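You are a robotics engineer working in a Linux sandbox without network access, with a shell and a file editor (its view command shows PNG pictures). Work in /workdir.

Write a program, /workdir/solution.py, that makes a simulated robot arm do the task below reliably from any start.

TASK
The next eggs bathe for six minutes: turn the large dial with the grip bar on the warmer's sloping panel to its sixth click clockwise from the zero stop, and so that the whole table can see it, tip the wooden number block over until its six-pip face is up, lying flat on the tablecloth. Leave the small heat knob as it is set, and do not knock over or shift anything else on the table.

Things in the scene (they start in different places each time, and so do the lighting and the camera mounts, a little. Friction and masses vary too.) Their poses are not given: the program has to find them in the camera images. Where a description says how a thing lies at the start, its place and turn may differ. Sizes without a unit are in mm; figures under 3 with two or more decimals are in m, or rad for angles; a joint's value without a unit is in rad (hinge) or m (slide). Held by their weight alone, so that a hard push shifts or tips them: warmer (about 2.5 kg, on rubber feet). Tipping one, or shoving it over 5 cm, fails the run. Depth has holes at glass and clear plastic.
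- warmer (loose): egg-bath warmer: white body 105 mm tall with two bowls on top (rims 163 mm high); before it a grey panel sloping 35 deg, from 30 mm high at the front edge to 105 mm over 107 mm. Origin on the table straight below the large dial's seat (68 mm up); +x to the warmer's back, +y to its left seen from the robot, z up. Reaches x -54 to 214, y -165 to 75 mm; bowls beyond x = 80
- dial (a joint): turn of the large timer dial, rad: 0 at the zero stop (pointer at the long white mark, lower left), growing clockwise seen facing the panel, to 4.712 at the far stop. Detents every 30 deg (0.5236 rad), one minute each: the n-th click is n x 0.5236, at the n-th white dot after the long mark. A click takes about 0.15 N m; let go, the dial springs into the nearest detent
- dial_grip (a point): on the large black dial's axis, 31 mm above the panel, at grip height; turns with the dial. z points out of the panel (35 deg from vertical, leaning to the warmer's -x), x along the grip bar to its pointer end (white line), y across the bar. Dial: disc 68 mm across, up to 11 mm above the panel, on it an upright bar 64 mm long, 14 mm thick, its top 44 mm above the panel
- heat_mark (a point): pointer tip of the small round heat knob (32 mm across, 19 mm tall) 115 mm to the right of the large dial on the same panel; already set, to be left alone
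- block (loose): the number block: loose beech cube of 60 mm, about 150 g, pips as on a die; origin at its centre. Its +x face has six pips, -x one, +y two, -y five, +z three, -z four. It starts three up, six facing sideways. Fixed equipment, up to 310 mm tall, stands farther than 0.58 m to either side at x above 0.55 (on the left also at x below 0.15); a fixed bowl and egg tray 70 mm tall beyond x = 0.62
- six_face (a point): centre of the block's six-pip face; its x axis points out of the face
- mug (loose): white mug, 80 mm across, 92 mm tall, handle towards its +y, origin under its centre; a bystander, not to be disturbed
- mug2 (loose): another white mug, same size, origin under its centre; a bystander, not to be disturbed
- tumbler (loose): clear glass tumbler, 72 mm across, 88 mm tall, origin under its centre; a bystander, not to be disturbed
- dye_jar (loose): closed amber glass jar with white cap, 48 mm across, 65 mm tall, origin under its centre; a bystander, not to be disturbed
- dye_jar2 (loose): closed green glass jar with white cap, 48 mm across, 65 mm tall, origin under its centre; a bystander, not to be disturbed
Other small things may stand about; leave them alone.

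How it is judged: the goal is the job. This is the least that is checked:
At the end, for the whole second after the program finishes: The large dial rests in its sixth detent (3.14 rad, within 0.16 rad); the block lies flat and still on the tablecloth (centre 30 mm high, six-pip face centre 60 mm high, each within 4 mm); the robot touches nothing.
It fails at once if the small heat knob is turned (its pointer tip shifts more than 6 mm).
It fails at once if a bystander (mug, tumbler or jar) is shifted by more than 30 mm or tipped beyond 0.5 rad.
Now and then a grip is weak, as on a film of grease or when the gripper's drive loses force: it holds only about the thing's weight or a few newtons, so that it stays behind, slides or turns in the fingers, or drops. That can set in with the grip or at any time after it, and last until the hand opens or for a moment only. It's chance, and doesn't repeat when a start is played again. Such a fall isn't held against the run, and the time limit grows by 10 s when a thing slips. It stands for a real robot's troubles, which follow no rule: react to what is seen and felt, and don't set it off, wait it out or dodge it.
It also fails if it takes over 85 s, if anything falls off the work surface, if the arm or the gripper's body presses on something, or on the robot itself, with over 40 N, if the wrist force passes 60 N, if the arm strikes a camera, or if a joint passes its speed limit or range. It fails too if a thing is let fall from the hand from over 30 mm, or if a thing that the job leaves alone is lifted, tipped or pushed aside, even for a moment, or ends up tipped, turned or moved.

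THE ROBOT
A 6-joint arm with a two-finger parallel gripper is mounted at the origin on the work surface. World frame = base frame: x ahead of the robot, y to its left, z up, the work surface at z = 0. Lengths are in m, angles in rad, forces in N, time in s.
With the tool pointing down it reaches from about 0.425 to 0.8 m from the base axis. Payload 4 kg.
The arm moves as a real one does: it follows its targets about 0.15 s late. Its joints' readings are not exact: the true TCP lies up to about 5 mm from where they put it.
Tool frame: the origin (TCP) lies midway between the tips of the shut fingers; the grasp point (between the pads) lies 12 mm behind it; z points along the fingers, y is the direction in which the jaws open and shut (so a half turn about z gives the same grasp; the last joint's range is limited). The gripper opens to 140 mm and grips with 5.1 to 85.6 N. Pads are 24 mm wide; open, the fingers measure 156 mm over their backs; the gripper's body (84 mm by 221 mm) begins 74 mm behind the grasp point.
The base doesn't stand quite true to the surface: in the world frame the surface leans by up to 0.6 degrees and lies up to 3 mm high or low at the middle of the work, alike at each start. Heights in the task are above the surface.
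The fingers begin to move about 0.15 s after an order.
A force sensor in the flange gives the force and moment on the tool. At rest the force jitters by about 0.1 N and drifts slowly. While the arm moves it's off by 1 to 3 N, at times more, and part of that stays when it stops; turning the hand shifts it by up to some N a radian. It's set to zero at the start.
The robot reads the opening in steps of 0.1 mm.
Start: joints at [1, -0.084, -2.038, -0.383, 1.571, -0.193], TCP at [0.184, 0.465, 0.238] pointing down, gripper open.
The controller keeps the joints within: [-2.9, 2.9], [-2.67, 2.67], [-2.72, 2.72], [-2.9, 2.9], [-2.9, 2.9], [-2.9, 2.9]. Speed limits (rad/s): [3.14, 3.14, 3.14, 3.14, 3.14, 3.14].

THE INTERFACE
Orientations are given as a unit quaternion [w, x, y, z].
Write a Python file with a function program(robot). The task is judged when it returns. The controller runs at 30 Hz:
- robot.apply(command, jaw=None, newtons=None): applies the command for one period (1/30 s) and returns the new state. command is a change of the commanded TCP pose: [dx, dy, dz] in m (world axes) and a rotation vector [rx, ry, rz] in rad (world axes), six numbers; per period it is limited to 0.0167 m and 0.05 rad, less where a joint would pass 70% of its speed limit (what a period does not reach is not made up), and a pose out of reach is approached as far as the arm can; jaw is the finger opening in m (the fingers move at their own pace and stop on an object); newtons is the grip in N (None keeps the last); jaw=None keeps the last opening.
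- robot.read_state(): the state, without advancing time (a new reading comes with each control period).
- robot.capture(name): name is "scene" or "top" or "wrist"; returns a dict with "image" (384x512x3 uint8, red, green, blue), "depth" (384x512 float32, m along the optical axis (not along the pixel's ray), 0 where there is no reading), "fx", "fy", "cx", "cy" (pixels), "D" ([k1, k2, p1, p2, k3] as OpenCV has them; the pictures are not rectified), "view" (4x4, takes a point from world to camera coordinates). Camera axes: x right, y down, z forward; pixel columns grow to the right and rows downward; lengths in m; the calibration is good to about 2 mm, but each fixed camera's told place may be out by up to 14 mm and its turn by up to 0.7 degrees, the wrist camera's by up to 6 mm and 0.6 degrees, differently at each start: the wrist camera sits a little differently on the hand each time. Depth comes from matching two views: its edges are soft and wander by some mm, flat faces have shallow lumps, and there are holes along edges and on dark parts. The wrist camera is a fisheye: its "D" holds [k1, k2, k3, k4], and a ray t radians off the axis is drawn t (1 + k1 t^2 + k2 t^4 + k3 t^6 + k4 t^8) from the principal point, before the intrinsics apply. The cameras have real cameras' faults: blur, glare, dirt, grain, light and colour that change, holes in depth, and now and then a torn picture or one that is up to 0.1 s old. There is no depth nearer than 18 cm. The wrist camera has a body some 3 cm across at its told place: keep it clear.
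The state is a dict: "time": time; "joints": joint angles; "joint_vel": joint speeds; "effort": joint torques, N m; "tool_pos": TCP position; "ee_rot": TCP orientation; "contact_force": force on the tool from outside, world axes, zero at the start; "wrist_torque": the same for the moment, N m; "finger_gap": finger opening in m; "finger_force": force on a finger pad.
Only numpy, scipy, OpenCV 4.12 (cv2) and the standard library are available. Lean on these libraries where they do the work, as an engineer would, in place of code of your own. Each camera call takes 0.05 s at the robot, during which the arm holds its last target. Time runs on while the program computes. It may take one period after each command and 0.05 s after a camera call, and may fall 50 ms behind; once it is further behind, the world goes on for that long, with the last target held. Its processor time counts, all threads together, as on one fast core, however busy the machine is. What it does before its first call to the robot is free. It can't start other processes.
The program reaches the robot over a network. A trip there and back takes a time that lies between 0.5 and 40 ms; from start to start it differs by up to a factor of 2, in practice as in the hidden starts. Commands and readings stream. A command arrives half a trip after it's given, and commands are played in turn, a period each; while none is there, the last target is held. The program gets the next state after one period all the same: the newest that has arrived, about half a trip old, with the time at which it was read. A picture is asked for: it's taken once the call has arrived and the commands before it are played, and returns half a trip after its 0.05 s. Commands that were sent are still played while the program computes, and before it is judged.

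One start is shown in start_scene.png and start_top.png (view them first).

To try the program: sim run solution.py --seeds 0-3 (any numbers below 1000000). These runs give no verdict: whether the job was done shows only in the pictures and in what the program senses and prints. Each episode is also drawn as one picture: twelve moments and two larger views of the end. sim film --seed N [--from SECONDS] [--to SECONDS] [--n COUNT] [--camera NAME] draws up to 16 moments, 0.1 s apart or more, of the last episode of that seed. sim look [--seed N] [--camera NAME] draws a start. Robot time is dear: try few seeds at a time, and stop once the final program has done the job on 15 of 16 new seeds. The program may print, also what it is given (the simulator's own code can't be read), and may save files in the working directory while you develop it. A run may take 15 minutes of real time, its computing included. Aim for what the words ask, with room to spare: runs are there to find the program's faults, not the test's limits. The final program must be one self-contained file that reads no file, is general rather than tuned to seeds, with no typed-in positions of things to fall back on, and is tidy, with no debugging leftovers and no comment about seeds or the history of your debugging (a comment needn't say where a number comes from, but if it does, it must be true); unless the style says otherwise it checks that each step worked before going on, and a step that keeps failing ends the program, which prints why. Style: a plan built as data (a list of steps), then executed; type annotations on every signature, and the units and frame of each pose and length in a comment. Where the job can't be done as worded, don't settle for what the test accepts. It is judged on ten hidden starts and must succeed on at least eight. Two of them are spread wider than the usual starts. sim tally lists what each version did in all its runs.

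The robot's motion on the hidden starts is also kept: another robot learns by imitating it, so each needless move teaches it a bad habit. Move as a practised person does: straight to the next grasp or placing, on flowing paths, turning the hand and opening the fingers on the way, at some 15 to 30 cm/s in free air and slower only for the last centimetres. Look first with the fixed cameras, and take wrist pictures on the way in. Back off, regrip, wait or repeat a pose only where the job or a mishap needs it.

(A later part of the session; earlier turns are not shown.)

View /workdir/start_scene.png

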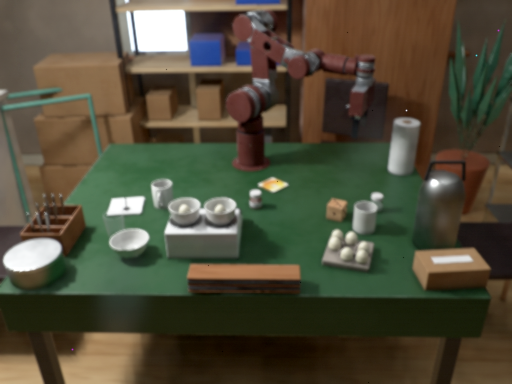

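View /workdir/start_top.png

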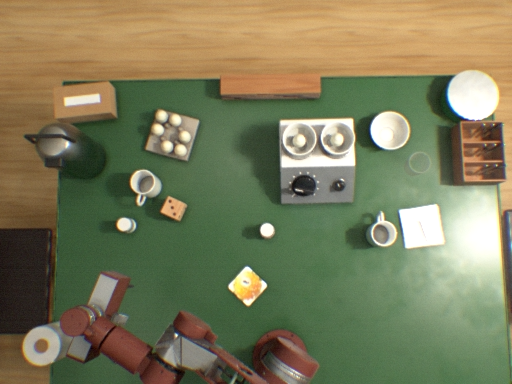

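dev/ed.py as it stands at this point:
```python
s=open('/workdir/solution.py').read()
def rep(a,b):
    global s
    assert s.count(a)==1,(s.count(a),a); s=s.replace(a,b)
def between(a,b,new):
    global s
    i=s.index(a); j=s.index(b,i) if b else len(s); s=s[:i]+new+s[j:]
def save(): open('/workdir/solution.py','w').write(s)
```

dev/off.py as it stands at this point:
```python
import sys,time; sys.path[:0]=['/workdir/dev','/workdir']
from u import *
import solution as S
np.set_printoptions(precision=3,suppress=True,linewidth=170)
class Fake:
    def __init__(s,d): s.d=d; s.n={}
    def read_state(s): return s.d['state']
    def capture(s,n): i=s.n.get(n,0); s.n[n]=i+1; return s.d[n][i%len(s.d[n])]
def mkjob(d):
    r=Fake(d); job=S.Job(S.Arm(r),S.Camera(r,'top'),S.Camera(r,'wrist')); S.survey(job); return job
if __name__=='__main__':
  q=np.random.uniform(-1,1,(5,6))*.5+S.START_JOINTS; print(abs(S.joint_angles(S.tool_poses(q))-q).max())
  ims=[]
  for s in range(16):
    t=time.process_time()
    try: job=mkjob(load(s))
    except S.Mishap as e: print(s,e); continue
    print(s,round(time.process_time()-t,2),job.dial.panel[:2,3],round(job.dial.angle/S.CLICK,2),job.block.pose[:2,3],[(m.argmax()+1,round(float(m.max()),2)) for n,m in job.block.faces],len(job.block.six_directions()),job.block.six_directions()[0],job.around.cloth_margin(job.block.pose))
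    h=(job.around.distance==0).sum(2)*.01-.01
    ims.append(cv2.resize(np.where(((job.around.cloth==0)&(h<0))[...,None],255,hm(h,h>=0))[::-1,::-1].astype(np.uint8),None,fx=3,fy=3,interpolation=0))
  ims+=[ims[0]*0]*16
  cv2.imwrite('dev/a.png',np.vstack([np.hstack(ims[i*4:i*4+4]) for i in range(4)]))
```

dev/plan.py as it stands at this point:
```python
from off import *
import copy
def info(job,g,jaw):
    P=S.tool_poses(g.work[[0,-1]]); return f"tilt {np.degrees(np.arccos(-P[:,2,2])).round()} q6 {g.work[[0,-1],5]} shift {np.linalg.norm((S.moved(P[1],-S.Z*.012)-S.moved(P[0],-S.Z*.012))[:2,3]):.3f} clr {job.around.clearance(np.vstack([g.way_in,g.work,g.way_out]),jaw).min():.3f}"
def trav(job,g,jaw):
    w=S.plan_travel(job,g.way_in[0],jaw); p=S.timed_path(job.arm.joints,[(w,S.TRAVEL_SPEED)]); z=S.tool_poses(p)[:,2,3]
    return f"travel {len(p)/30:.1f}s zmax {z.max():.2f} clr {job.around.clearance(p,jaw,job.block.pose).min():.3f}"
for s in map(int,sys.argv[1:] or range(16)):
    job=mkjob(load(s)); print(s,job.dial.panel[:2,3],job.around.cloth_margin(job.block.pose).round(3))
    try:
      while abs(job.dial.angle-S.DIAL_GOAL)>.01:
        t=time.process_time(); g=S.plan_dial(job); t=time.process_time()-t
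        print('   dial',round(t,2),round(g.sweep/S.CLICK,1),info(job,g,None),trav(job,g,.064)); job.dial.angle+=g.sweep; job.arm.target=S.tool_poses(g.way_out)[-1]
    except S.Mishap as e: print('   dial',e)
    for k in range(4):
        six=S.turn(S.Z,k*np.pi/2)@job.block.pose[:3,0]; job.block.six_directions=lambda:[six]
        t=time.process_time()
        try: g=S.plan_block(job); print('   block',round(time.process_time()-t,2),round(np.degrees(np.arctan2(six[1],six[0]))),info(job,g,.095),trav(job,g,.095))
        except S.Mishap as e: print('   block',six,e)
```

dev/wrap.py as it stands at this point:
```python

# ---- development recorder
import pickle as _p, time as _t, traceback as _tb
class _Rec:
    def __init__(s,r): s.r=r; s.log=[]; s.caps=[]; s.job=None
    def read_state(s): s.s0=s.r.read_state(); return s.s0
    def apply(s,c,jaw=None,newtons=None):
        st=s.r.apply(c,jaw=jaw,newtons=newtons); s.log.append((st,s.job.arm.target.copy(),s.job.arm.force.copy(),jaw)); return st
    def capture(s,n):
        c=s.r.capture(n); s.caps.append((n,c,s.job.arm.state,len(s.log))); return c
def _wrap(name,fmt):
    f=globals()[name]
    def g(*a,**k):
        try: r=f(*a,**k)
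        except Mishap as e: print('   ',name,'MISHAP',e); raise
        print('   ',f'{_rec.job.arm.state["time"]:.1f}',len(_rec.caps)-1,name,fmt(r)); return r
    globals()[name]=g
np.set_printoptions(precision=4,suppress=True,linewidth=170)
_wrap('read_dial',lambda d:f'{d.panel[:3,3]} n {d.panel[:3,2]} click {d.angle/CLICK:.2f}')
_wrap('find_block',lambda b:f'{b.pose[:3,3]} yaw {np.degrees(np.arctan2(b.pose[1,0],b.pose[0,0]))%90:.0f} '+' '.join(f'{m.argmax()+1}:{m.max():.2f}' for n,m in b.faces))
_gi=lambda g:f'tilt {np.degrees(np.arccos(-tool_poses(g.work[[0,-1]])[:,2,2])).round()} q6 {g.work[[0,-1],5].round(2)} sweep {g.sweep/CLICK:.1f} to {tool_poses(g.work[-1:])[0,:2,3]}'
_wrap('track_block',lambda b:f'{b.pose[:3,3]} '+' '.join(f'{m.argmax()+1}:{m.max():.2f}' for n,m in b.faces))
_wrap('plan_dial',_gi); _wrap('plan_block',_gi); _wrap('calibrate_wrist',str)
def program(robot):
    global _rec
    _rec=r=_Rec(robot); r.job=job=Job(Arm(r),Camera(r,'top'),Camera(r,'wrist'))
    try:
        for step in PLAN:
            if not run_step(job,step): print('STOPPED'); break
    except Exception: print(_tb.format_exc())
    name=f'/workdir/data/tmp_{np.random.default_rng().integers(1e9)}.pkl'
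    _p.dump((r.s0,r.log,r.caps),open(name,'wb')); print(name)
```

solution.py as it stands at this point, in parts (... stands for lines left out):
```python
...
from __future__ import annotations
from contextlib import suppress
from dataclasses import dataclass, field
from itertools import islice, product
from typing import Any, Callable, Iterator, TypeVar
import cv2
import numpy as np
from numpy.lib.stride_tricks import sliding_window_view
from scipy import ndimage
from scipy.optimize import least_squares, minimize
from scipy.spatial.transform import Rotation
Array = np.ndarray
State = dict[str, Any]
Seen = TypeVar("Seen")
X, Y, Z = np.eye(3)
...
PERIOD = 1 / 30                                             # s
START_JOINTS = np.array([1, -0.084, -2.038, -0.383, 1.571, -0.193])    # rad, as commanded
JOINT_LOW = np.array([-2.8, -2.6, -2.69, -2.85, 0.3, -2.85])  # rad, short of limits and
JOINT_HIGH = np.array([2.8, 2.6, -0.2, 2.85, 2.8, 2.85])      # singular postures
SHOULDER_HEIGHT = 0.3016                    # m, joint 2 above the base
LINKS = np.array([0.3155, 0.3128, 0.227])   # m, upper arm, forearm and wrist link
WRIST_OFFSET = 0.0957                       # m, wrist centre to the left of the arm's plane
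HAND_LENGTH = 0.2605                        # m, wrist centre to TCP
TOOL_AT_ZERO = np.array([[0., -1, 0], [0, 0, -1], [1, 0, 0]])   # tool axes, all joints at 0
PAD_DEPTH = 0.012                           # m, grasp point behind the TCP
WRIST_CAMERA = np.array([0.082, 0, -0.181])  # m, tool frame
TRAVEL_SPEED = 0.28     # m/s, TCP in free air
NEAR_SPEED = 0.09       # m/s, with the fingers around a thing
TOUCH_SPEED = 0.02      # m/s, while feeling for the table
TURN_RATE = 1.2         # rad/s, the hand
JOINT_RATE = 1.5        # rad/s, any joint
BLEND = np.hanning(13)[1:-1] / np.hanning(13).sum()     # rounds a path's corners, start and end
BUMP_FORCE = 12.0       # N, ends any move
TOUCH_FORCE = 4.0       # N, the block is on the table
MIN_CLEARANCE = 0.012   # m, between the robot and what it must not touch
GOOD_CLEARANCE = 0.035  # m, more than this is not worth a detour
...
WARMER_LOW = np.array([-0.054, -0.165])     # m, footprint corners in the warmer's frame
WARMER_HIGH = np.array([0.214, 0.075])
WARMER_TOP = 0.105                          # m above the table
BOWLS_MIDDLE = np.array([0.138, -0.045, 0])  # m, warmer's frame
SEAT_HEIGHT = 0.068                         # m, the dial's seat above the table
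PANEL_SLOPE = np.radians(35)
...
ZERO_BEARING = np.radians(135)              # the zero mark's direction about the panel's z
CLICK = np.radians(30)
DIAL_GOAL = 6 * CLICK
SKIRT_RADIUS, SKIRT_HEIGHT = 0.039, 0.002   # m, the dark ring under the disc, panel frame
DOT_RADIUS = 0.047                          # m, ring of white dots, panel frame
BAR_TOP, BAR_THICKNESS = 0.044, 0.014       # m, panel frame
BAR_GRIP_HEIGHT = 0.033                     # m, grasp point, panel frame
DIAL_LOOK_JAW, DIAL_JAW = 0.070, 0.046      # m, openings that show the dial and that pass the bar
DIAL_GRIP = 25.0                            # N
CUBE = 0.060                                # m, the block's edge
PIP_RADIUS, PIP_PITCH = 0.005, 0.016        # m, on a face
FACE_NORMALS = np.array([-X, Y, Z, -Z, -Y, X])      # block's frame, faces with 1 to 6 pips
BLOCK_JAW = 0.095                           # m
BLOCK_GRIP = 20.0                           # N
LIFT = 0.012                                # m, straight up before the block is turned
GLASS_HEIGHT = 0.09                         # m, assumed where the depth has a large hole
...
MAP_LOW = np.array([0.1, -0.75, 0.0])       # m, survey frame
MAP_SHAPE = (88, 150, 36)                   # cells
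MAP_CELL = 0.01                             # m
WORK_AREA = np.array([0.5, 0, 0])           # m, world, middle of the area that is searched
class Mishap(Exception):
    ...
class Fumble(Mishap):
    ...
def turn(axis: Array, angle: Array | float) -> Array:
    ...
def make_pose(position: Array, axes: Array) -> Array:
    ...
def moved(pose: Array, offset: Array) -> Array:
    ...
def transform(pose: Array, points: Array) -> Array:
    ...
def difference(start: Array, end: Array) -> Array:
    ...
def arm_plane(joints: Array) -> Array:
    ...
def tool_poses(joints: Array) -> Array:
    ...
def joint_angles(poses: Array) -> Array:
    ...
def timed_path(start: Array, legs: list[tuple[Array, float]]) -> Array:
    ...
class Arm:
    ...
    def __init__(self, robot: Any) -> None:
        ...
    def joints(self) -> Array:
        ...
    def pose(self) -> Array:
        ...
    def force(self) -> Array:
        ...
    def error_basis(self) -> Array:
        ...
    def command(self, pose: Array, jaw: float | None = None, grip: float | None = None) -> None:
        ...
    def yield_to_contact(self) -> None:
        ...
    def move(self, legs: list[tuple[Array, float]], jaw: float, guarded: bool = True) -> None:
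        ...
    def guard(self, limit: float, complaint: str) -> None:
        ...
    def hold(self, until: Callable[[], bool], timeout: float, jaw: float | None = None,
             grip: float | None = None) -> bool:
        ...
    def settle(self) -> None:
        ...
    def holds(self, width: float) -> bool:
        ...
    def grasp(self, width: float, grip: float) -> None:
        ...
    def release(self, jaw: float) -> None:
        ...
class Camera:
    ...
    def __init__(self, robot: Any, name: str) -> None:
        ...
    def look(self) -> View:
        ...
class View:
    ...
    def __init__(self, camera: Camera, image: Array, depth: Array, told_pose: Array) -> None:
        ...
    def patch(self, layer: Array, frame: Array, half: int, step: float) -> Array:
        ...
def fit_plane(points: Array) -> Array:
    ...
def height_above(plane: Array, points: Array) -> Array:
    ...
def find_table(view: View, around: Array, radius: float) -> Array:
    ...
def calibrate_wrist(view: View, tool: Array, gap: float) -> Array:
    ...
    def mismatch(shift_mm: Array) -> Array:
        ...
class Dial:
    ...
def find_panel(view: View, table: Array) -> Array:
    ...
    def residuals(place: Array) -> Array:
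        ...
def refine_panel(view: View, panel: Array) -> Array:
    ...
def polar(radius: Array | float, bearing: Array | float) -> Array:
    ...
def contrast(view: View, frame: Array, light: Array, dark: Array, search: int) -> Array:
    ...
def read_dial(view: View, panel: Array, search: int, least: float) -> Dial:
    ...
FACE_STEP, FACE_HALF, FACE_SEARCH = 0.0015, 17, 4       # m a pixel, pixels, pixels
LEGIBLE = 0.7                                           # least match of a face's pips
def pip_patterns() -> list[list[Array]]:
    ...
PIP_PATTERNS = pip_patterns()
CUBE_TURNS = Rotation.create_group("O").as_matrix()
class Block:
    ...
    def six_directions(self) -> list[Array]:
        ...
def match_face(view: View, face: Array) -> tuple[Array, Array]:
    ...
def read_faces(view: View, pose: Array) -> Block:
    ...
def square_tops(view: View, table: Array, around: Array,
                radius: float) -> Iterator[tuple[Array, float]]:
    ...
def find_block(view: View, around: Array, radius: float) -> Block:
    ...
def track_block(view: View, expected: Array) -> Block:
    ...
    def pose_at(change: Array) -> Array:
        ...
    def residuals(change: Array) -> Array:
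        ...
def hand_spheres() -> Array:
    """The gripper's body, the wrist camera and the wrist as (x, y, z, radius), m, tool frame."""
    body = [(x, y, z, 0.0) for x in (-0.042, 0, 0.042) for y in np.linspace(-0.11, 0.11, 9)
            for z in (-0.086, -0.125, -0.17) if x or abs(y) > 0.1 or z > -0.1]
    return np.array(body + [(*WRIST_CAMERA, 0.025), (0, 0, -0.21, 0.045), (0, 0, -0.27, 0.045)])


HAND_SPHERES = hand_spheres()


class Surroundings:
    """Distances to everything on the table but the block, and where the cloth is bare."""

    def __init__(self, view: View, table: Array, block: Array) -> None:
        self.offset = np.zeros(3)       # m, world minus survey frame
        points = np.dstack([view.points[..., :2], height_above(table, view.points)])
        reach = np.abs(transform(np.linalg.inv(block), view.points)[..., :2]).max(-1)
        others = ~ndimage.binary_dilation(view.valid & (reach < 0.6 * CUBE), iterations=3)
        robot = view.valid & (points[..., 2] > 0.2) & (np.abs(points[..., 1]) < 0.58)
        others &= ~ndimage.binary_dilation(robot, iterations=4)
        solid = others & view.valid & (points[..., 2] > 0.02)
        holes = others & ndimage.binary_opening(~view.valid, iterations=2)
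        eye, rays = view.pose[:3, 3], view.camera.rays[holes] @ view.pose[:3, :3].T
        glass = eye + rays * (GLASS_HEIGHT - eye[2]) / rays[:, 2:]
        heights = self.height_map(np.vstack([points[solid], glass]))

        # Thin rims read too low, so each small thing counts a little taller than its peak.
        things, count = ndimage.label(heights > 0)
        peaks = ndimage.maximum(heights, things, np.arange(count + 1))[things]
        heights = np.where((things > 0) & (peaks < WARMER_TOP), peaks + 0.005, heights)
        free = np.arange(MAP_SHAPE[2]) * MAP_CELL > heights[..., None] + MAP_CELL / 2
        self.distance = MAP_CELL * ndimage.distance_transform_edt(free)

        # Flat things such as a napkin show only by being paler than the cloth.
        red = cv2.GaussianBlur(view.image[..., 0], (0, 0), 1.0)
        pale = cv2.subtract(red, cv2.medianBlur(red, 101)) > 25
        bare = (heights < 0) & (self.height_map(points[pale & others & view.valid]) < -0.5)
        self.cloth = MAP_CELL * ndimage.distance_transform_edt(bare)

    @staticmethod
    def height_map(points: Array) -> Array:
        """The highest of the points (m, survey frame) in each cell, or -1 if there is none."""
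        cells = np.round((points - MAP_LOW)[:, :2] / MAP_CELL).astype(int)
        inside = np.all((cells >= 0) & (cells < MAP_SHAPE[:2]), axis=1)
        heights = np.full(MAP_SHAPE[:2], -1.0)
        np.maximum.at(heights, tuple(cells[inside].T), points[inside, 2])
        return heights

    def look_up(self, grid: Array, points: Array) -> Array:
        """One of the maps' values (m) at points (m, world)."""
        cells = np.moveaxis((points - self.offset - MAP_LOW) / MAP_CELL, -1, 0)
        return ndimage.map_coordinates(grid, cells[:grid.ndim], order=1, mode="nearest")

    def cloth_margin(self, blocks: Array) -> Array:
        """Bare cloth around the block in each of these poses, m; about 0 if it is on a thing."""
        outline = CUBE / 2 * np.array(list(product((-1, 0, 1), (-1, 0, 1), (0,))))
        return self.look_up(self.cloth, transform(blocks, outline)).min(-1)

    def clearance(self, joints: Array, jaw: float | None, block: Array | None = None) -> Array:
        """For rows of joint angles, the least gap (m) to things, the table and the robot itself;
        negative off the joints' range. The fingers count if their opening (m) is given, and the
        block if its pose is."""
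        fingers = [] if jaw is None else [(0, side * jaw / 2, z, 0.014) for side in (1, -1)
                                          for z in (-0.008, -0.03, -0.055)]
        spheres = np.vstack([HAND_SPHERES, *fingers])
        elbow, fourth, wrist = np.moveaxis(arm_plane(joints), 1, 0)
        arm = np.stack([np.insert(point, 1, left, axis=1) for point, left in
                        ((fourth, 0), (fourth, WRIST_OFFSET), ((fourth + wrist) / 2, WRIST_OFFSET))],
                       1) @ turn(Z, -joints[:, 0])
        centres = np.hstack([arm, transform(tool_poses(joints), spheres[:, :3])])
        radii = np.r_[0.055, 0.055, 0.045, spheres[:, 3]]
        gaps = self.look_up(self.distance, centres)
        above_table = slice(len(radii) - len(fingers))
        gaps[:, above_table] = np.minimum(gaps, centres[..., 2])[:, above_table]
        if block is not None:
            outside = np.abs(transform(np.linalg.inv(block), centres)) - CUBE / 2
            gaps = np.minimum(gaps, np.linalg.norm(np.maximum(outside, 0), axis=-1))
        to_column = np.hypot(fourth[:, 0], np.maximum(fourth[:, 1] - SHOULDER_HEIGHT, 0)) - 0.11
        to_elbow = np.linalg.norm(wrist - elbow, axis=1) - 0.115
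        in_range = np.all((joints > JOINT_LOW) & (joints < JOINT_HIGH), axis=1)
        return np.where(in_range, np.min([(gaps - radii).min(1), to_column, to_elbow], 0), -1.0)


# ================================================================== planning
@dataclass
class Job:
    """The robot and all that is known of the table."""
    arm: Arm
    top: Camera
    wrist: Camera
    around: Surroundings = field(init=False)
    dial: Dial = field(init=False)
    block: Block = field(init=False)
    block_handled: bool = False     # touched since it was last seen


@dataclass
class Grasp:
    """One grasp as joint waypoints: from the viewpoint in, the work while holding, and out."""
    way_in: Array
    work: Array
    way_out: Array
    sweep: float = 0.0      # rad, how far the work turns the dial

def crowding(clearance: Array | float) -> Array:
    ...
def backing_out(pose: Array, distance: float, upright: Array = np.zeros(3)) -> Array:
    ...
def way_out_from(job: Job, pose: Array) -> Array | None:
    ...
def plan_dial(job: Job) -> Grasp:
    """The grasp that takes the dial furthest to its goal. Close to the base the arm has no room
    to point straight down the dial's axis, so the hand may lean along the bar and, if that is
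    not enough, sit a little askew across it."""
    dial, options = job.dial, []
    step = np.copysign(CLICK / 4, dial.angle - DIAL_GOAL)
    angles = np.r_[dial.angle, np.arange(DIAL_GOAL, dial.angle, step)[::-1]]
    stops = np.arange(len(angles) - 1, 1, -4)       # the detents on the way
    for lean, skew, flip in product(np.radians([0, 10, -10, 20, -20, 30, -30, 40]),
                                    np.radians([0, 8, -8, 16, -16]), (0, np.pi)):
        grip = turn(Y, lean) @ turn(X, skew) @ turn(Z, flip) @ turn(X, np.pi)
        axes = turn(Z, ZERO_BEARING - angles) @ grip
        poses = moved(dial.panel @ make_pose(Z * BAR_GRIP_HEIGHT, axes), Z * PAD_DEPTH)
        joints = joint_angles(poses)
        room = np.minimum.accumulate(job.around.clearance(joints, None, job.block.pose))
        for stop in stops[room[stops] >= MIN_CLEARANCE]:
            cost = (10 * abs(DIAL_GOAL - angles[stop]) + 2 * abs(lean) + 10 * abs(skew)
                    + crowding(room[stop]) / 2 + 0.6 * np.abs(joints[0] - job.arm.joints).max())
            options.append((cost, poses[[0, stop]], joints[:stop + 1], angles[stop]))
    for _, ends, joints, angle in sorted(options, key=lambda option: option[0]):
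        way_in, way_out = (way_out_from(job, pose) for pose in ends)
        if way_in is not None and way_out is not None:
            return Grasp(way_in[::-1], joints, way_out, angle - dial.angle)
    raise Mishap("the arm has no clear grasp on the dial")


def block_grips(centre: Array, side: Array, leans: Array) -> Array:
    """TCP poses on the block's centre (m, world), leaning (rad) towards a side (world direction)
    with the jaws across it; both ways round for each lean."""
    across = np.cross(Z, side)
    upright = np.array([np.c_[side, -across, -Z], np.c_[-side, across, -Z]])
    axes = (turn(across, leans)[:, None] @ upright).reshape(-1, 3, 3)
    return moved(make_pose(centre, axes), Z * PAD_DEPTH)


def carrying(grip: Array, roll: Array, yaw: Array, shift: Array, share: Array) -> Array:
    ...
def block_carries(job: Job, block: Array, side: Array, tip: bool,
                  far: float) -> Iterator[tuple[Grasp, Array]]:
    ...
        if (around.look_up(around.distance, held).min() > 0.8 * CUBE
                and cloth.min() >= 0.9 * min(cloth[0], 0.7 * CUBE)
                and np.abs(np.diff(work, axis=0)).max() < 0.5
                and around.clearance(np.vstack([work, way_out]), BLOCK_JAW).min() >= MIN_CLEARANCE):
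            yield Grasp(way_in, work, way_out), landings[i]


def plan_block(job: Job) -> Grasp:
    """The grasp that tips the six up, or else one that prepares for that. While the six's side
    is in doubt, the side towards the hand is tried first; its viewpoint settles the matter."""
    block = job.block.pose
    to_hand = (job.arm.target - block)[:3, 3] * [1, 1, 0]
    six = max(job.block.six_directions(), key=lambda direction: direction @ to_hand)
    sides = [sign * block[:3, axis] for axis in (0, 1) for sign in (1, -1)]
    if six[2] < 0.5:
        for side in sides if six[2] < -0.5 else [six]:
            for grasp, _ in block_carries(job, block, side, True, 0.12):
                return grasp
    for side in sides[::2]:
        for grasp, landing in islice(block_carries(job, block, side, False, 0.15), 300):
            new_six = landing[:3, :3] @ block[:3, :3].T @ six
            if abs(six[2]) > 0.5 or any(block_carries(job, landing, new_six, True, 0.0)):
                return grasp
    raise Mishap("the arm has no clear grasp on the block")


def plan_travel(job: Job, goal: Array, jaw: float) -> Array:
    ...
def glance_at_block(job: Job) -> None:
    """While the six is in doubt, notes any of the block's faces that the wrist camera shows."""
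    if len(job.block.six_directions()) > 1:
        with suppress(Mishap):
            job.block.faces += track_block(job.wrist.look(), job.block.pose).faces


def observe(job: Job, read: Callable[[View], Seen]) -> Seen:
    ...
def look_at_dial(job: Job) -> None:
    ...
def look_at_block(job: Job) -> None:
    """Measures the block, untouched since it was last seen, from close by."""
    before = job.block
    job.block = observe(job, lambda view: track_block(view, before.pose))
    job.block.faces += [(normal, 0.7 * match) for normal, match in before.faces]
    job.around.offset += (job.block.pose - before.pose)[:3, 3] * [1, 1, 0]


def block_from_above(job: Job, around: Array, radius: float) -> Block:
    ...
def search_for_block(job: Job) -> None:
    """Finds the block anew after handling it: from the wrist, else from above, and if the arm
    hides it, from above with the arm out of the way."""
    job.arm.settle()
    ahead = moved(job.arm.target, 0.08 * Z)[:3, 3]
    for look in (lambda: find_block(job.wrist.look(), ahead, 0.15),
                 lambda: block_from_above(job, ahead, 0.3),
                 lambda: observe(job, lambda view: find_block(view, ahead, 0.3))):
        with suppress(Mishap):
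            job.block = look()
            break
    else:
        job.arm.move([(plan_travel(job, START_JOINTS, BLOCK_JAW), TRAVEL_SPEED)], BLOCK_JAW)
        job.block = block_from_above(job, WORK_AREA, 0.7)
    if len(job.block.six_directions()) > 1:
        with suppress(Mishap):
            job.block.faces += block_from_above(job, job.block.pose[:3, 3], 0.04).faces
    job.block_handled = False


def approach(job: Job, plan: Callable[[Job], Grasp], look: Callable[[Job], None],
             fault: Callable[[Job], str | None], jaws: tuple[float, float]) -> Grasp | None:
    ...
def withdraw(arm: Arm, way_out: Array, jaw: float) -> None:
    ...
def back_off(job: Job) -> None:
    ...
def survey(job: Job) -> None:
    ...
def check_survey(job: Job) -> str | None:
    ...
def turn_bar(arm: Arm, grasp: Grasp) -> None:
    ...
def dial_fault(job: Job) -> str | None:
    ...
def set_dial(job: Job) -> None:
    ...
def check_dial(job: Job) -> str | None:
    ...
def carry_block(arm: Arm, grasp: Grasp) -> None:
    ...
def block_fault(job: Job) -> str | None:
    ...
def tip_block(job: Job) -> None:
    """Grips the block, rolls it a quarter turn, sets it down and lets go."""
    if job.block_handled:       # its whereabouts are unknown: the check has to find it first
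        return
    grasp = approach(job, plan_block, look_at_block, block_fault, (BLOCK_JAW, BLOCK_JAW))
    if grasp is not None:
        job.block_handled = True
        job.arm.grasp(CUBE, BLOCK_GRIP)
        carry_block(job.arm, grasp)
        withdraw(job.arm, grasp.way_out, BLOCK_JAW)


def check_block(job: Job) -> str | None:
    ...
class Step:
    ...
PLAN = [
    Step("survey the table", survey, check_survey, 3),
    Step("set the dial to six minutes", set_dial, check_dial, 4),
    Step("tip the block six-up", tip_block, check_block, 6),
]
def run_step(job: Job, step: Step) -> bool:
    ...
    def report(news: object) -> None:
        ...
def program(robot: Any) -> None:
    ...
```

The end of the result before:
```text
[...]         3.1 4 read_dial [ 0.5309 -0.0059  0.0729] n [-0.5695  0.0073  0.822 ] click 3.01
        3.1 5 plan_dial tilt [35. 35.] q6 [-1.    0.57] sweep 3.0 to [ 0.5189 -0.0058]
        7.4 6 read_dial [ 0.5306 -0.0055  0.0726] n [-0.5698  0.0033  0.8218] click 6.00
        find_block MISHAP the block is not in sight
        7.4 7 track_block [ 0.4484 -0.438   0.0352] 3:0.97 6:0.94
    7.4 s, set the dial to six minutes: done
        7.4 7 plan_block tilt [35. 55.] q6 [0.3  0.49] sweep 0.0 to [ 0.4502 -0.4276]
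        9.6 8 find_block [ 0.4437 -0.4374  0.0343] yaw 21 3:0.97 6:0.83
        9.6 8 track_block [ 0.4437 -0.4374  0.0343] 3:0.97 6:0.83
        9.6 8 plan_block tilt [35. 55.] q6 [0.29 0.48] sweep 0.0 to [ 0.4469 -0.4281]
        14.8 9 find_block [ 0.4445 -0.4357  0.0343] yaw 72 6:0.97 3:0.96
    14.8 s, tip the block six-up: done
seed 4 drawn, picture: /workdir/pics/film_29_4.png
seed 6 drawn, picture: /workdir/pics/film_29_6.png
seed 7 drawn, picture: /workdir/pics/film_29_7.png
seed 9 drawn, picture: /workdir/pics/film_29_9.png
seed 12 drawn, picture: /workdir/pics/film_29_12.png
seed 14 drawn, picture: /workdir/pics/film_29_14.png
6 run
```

```bash
cd /workdir; cat > dev/e3.py <<'E'
from ed import *
between("        holes = others & ndimage","        # Thin rims",'''        heights = self.height_map(points[solid])

        # Glass stands where its hole in the depth covers both its top and its foot.
        holes = ndimage.binary_fill_holes(ndimage.binary_opening(others & ~view.valid, iterations=2))
        eye, rays = view.pose[:3, 3], view.camera.rays[holes] @ view.pose[:3, :3].T
        top, foot = (self.height_map(eye + rays * (z - eye[2]) / rays[:, 2:]) > -0.5
                     for z in (GLASS_HEIGHT, 0))
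        heights = np.where(top & ndimage.binary_dilation(foot), np.maximum(heights, GLASS_HEIGHT),
                           heights)

''')
rep("np.minimum(gaps, centres[..., 2])[:, above_table]","np.minimum(gaps, centres[..., 2] - self.offset[2])[:, above_table]")
rep("""    job.around.offset += (job.block.pose - before.pose)[:3, 3] * [1, 1, 0]
""","""    job.around.offset += (job.block.pose - before.pose)[:3, 3]
    job.around.offset[2] = job.block.pose[2, 3] - CUBE / 2
""")
rep("    sweep: float = 0.0      # rad, how far the work turns the dial\n","")
rep("joints[:stop + 1], angles[stop]))","joints[:stop + 1]))")
rep("for _, ends, joints, angle in","for _, ends, joints in")
rep("way_out, angle - dial.angle)","way_out)")
between("def block_grips","def plan_block",'''def block_grips(centre: Array, side: Array, tip: bool) -> Iterator[tuple[Array, float]]:
    """TCP poses on the block at centre (m, world), each with its cost: the jaws lie across a
    side (world direction) and the hand leans towards it. A grip towards that side's upper edge
    holds less surely, but keeps the hand higher before and after tipping."""
    across = np.cross(Z, side)
    leans = np.radians([45, 35, 55, 25, 65, 17, 10] if tip else [0, 20, -20])
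    for off_centre, lean, flip in product((0, 0.015), leans, (1, -1)):      # m, rad, sign
        axes = turn(across, lean) @ np.c_[flip * side, -flip * across, -Z]
        grip = moved(make_pose(centre + off_centre * (side * tip + Z), axes), Z * PAD_DEPTH)
        yield grip, 1.5 * abs(lean - leans[0]) + 60 * off_centre


def carrying(centre: Array, roll: Array, yaw: Array, shift: Array, share: Array) -> Array:
    """The block's motion (4x4, world frame) a share (0 to 1) of the way through a low carry from
    centre (m) that rolls it (rotation vector, rad), then yaws it (rad) and shifts it (m)."""
    lift = LIFT * (1 + 1.25 * np.sin(np.pi * share))
    position = centre + share[..., None] * shift + lift[..., None] * Z
    return moved(make_pose(position, turn(Z, share * yaw) @ turn(roll, share)), -centre)


def block_carries(job: Job, block: Array, side: Array, tip: bool,
                  far: float) -> Iterator[tuple[Grasp, Array]]:
    """Clear ways to lift the block at this pose and set it on bare cloth up to far (m) away, the
    cheapest first, each with the pose it lands in (roll aside). With tip, side comes up."""
    centre, around = block[:3, 3], job.around
    roll = np.cross(side, Z) * np.pi / 2 * tip
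    steps = np.linspace(-far, far, 7) if far else [0.0]
    places = np.array(list(product(steps, steps, [0], np.radians(np.arange(-120, 121, 20)))))
    shifts, yaws = places[:, :3], places[:, 3]
    landings = make_pose(centre + shifts, turn(Z, yaws) @ block[:3, :3])
    motions = make_pose(-LIFT * Z, np.eye(3)) @ carrying(centre, roll, yaws, shifts, np.array(1.0))
    margins = around.cloth_margin(landings)
    place_costs = np.where(margins > 0.006, 8 * np.linalg.norm(shifts, axis=1) + 0.6 * np.abs(yaws)
                           + 40 * np.maximum(0.018 - margins, 0), np.inf)

    options, best = [], np.inf
    for grip, cost in block_grips(centre, side, tip):
        way_in = backing_out(grip, 0.08)[::-1]
        cost += (crowding(around.clearance(way_in, BLOCK_JAW).min())
                 + 0.5 * np.abs(way_in[0] - job.arm.joints).max())
        worthwhile = np.flatnonzero(cost + place_costs < best + (1 if tip else 3))
        if len(worthwhile):
            ends = joint_angles(motions[worthwhile] @ grip)
            costs = cost + place_costs[worthwhile] + crowding(around.clearance(ends, BLOCK_JAW))
            best = min(best, costs.min())
            options += [(c, grip, way_in, i) for c, i in zip(costs, worthwhile) if np.isfinite(c)]
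    for _, grip, way_in, i in sorted(options, key=lambda option: option[0]):
        carry = carrying(centre, roll, yaws[i], shifts[i], np.linspace(0, 1, 19))
        held, end = transform(carry, centre[None])[:, 0], motions[i] @ grip
        work = joint_angles(np.vstack([carry @ grip, end[None]]))
        way_out = backing_out(end, 0.09, 0.4 * np.cross(Z, end[:3, 2]))
        cloth = around.look_up(around.cloth, held)
        if (around.look_up(around.distance, held).min() > 0.8 * CUBE
                and cloth.min() >= 0.9 * min(cloth[0], 0.7 * CUBE)
                and np.abs(np.diff(work, axis=0)).max() < 0.35
                and around.clearance(np.vstack([work, way_out]), BLOCK_JAW).min() >= MIN_CLEARANCE):
            yield Grasp(way_in, work, way_out), landings[i]


''')
rep("""    six = max(job.block.six_directions(), key=lambda direction: direction @ to_hand)
""","""    six = max(job.block.six_directions(), key=lambda direction: direction @ to_hand)
""")
rep("""    job.arm.settle()
    ahead = moved(job.arm.target, 0.08 * Z)[:3, 3]
""","""    job.arm.settle()
    ahead, known = moved(job.arm.target, 0.08 * Z)[:3, 3], job.block.faces
""")
rep("""    if len(job.block.six_directions()) > 1:
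        with suppress(Mishap):
            job.block.faces += block_from_above""","""    job.block.faces += known
    if len(job.block.six_directions()) > 1:
        with suppress(Mishap):
            job.block.faces += block_from_above""")
rep("""        job.block_handled = True
        job.arm.grasp(CUBE, BLOCK_GRIP)
        carry_block(job.arm, grasp)
""","""        start, end = tool_poses(grasp.work[[0, -1]])[:, :3, :3]
        six = end @ start.T @ job.block.six_directions()[0]
        job.block_handled, job.block.faces = True, []
        job.arm.grasp(CUBE, BLOCK_GRIP)
        carry_block(job.arm, grasp)
        if six[2] < 0.5:        # a weak hint for the next grasp; a six on top has to be seen
            job.block.faces = [(six, 0.45 * np.eye(6)[5])]
""")
save()
E
(cd dev; python3 e3.py); sed -i 's/ sweep {g.sweep\/CLICK:.1f}//' dev/wrap.py
cat > dev/plan.py <<'E'
from off import *
def info(job,g,jaw):
    P=S.tool_poses(g.work[[0,-1]]); return f"tilt {np.degrees(np.arccos(-P[:,2,2])).round()} z {S.moved(P[0],-S.Z*.012)[2,3]-.012:.3f} q6 {g.work[[0,-1],5]} shift {np.linalg.norm((S.moved(P[1],-S.Z*.012)-S.moved(P[0],-S.Z*.012))[:2,3]):.3f} clr {job.around.clearance(np.vstack([g.way_in,g.work,g.way_out]),jaw).min():.3f} dur {len(S.timed_path(g.work[0],[(g.work[1:],.2)]))/30:.1f}"
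def trav(job,g,jaw):
    w=S.plan_travel(job,g.way_in[0],jaw); p=S.timed_path(job.arm.joints,[(w,S.TRAVEL_SPEED)]); z=S.tool_poses(p)[:,2,3]
    return f"travel {len(p)/30:.1f}s zmax {z.max():.2f} clr {job.around.clearance(p,jaw,job.block.pose).min():.3f}"
ims=[]
for s in range(16):
    job=mkjob(load(s)); g=S.plan_dial(job); job.arm.target=S.tool_poses(g.way_out)[-1]
    top=job.block.faces[0][1]
    v=job.top.look(); a=[]
    for k in range(4):
        R=S.turn(S.Z,k*np.pi/2)@job.block.pose[:3,:3]; p=v.patch(v.brightness,S.make_pose(job.block.pose[:3,3]+S.Z*.03+S.Z*0,R),16,.001)
        a.append((p[0,0]+p[-1,-1]-p[0,-1]-p[-1,0])-.01*R[1,0])
    k0=int(np.argmin(a))
    for k in range(4):
        six=S.turn(S.Z,(k+k0)*np.pi/2)@job.block.pose[:3,0]; job.block.six_directions=lambda:[six]
        t=time.process_time()
        try: g=S.plan_block(job); o=(round(time.process_time()-t,2),round(np.degrees(np.arctan2(six[1],six[0]))),info(job,g,.095),trav(job,g,.095))
        except S.Mishap as e: o=(six,e,'FAIL [0. 0.]')
        if k==0 or '[0. 0.]' in o[2] or '[20. 20.]' in o[2]: print(s,'*' if k==0 else '     ',*o)
    h=(job.around.distance==0).sum(2)*.01-.01
    ims.append(cv2.resize(np.where(((job.around.cloth==0)&(h<0))[...,None],255,hm(h,h>=0))[::-1,::-1].astype(np.uint8),None,fx=3,fy=3,interpolation=0))
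    c=(job.block.pose[:2,3]-S.MAP_LOW[:2])/.01; cv2.circle(ims[-1],(int((149.5-c[1])*3),int((87.5-c[0])*3)),9,(255,0,255),1)
cv2.imwrite('dev/a.png',np.vstack([np.hstack(ims[i*4:i*4+4]) for i in range(4)]))
E
python3 dev/plan.py
```

View /workdir/dev/a.png

```text
0 * 0.03 102 tilt [35. 55.] z 0.030 q6 [0.568 0.679] shift 0.000 clr 0.027 dur 2.0 travel 1.9s zmax 0.21 clr 0.025
0       0.09 -78 tilt [0. 0.] z 0.030 q6 [2.095 2.444] shift 0.000 clr 0.057 dur 0.7 travel 2.1s zmax 0.18 clr 0.033
1 * 0.02 75 tilt [45. 45.] z 0.030 q6 [1.385 0.657] shift 0.000 clr 0.053 dur 1.7 travel 1.6s zmax 0.14 clr 0.024
2 * 0.02 66 tilt [45. 45.] z 0.030 q6 [1.473 0.749] shift 0.000 clr 0.053 dur 1.7 travel 1.8s zmax 0.16 clr 0.024
3 * 0.02 60 tilt [45. 45.] z 0.030 q6 [1.316 0.701] shift 0.000 clr 0.053 dur 1.7 travel 2.2s zmax 0.16 clr 0.024
4 * 0.02 39 tilt [45. 45.] z 0.030 q6 [2.136 1.136] shift 0.000 clr 0.036 dur 1.7 travel 2.0s zmax 0.18 clr 0.024
4       0.09 129 tilt [0. 0.] z 0.030 q6 [1.646 1.995] shift 0.000 clr 0.092 dur 0.7 travel 1.6s zmax 0.15 clr 0.035
5 * 0.03 54 tilt [35. 55.] z 0.030 q6 [2.767 2.061] shift 0.000 clr 0.030 dur 2.0 travel 2.3s zmax 0.17 clr 0.025
6 * 0.05 72 tilt [45. 45.] z 0.030 q6 [-0.567 -0.913] shift 0.120 clr 0.021 dur 2.0 travel 2.8s zmax 0.17 clr 0.024
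6       0.07 -108 tilt [0. 0.] z 0.030 q6 [2.152 2.254] shift 0.050 clr 0.017 dur 0.7 travel 1.4s zmax 0.14 clr 0.035
7 * 0.02 111 tilt [35. 55.] z 0.030 q6 [0.294 0.486] shift 0.000 clr 0.028 dur 2.1 travel 1.8s zmax 0.16 clr 0.025
7       0.08 -69 tilt [0. 0.] z 0.030 q6 [1.845 2.194] shift 0.000 clr 0.057 dur 0.7 travel 2.1s zmax 0.15 clr 0.035
8 * 0.03 81 tilt [35. 55.] z 0.030 q6 [-0.656 -1.213] shift 0.000 clr 0.037 dur 1.8 travel 2.5s zmax 0.18 clr 0.025
9 * 0.02 132 tilt [35. 55.] z 0.045 q6 [1.449 0.616] shift 0.030 clr 0.017 dur 1.8 travel 1.8s zmax 0.14 clr 0.028
10 * 0.09 123 tilt [0. 0.] z 0.030 q6 [1.482 1.831] shift 0.000 clr 0.104 dur 0.7 travel 2.0s zmax 0.14 clr 0.035
11 * 0.03 54 tilt [25. 65.] z 0.030 q6 [-0.374 -1.614] shift 0.000 clr 0.023 dur 2.0 travel 2.3s zmax 0.19 clr 0.029
12 * 0.11 39 tilt [0. 0.] z 0.030 q6 [0.148 0.211] shift 0.050 clr 0.026 dur 0.7 travel 2.6s zmax 0.21 clr 0.035
12       0.09 -51 tilt [0. 0.] z 0.030 q6 [0.148 0.211] shift 0.050 clr 0.026 dur 0.7 travel 2.6s zmax 0.21 clr 0.035
13 * 0.03 36 tilt [25. 65.] z 0.030 q6 [-1.295 -2.309] shift 0.000 clr 0.022 dur 1.8 travel 2.2s zmax 0.17 clr 0.029
14 * 0.02 108 tilt [35. 55.] z 0.045 q6 [2.094 1.987] shift 0.030 clr 0.015 dur 1.8 travel 2.4s zmax 0.20 clr 0.024
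15 * 0.03 87 tilt [45. 45.] z 0.030 q6 [2.457 1.928] shift 0.080 clr 0.032 dur 1.7 travel 2.2s zmax 0.17 clr 0.024
```

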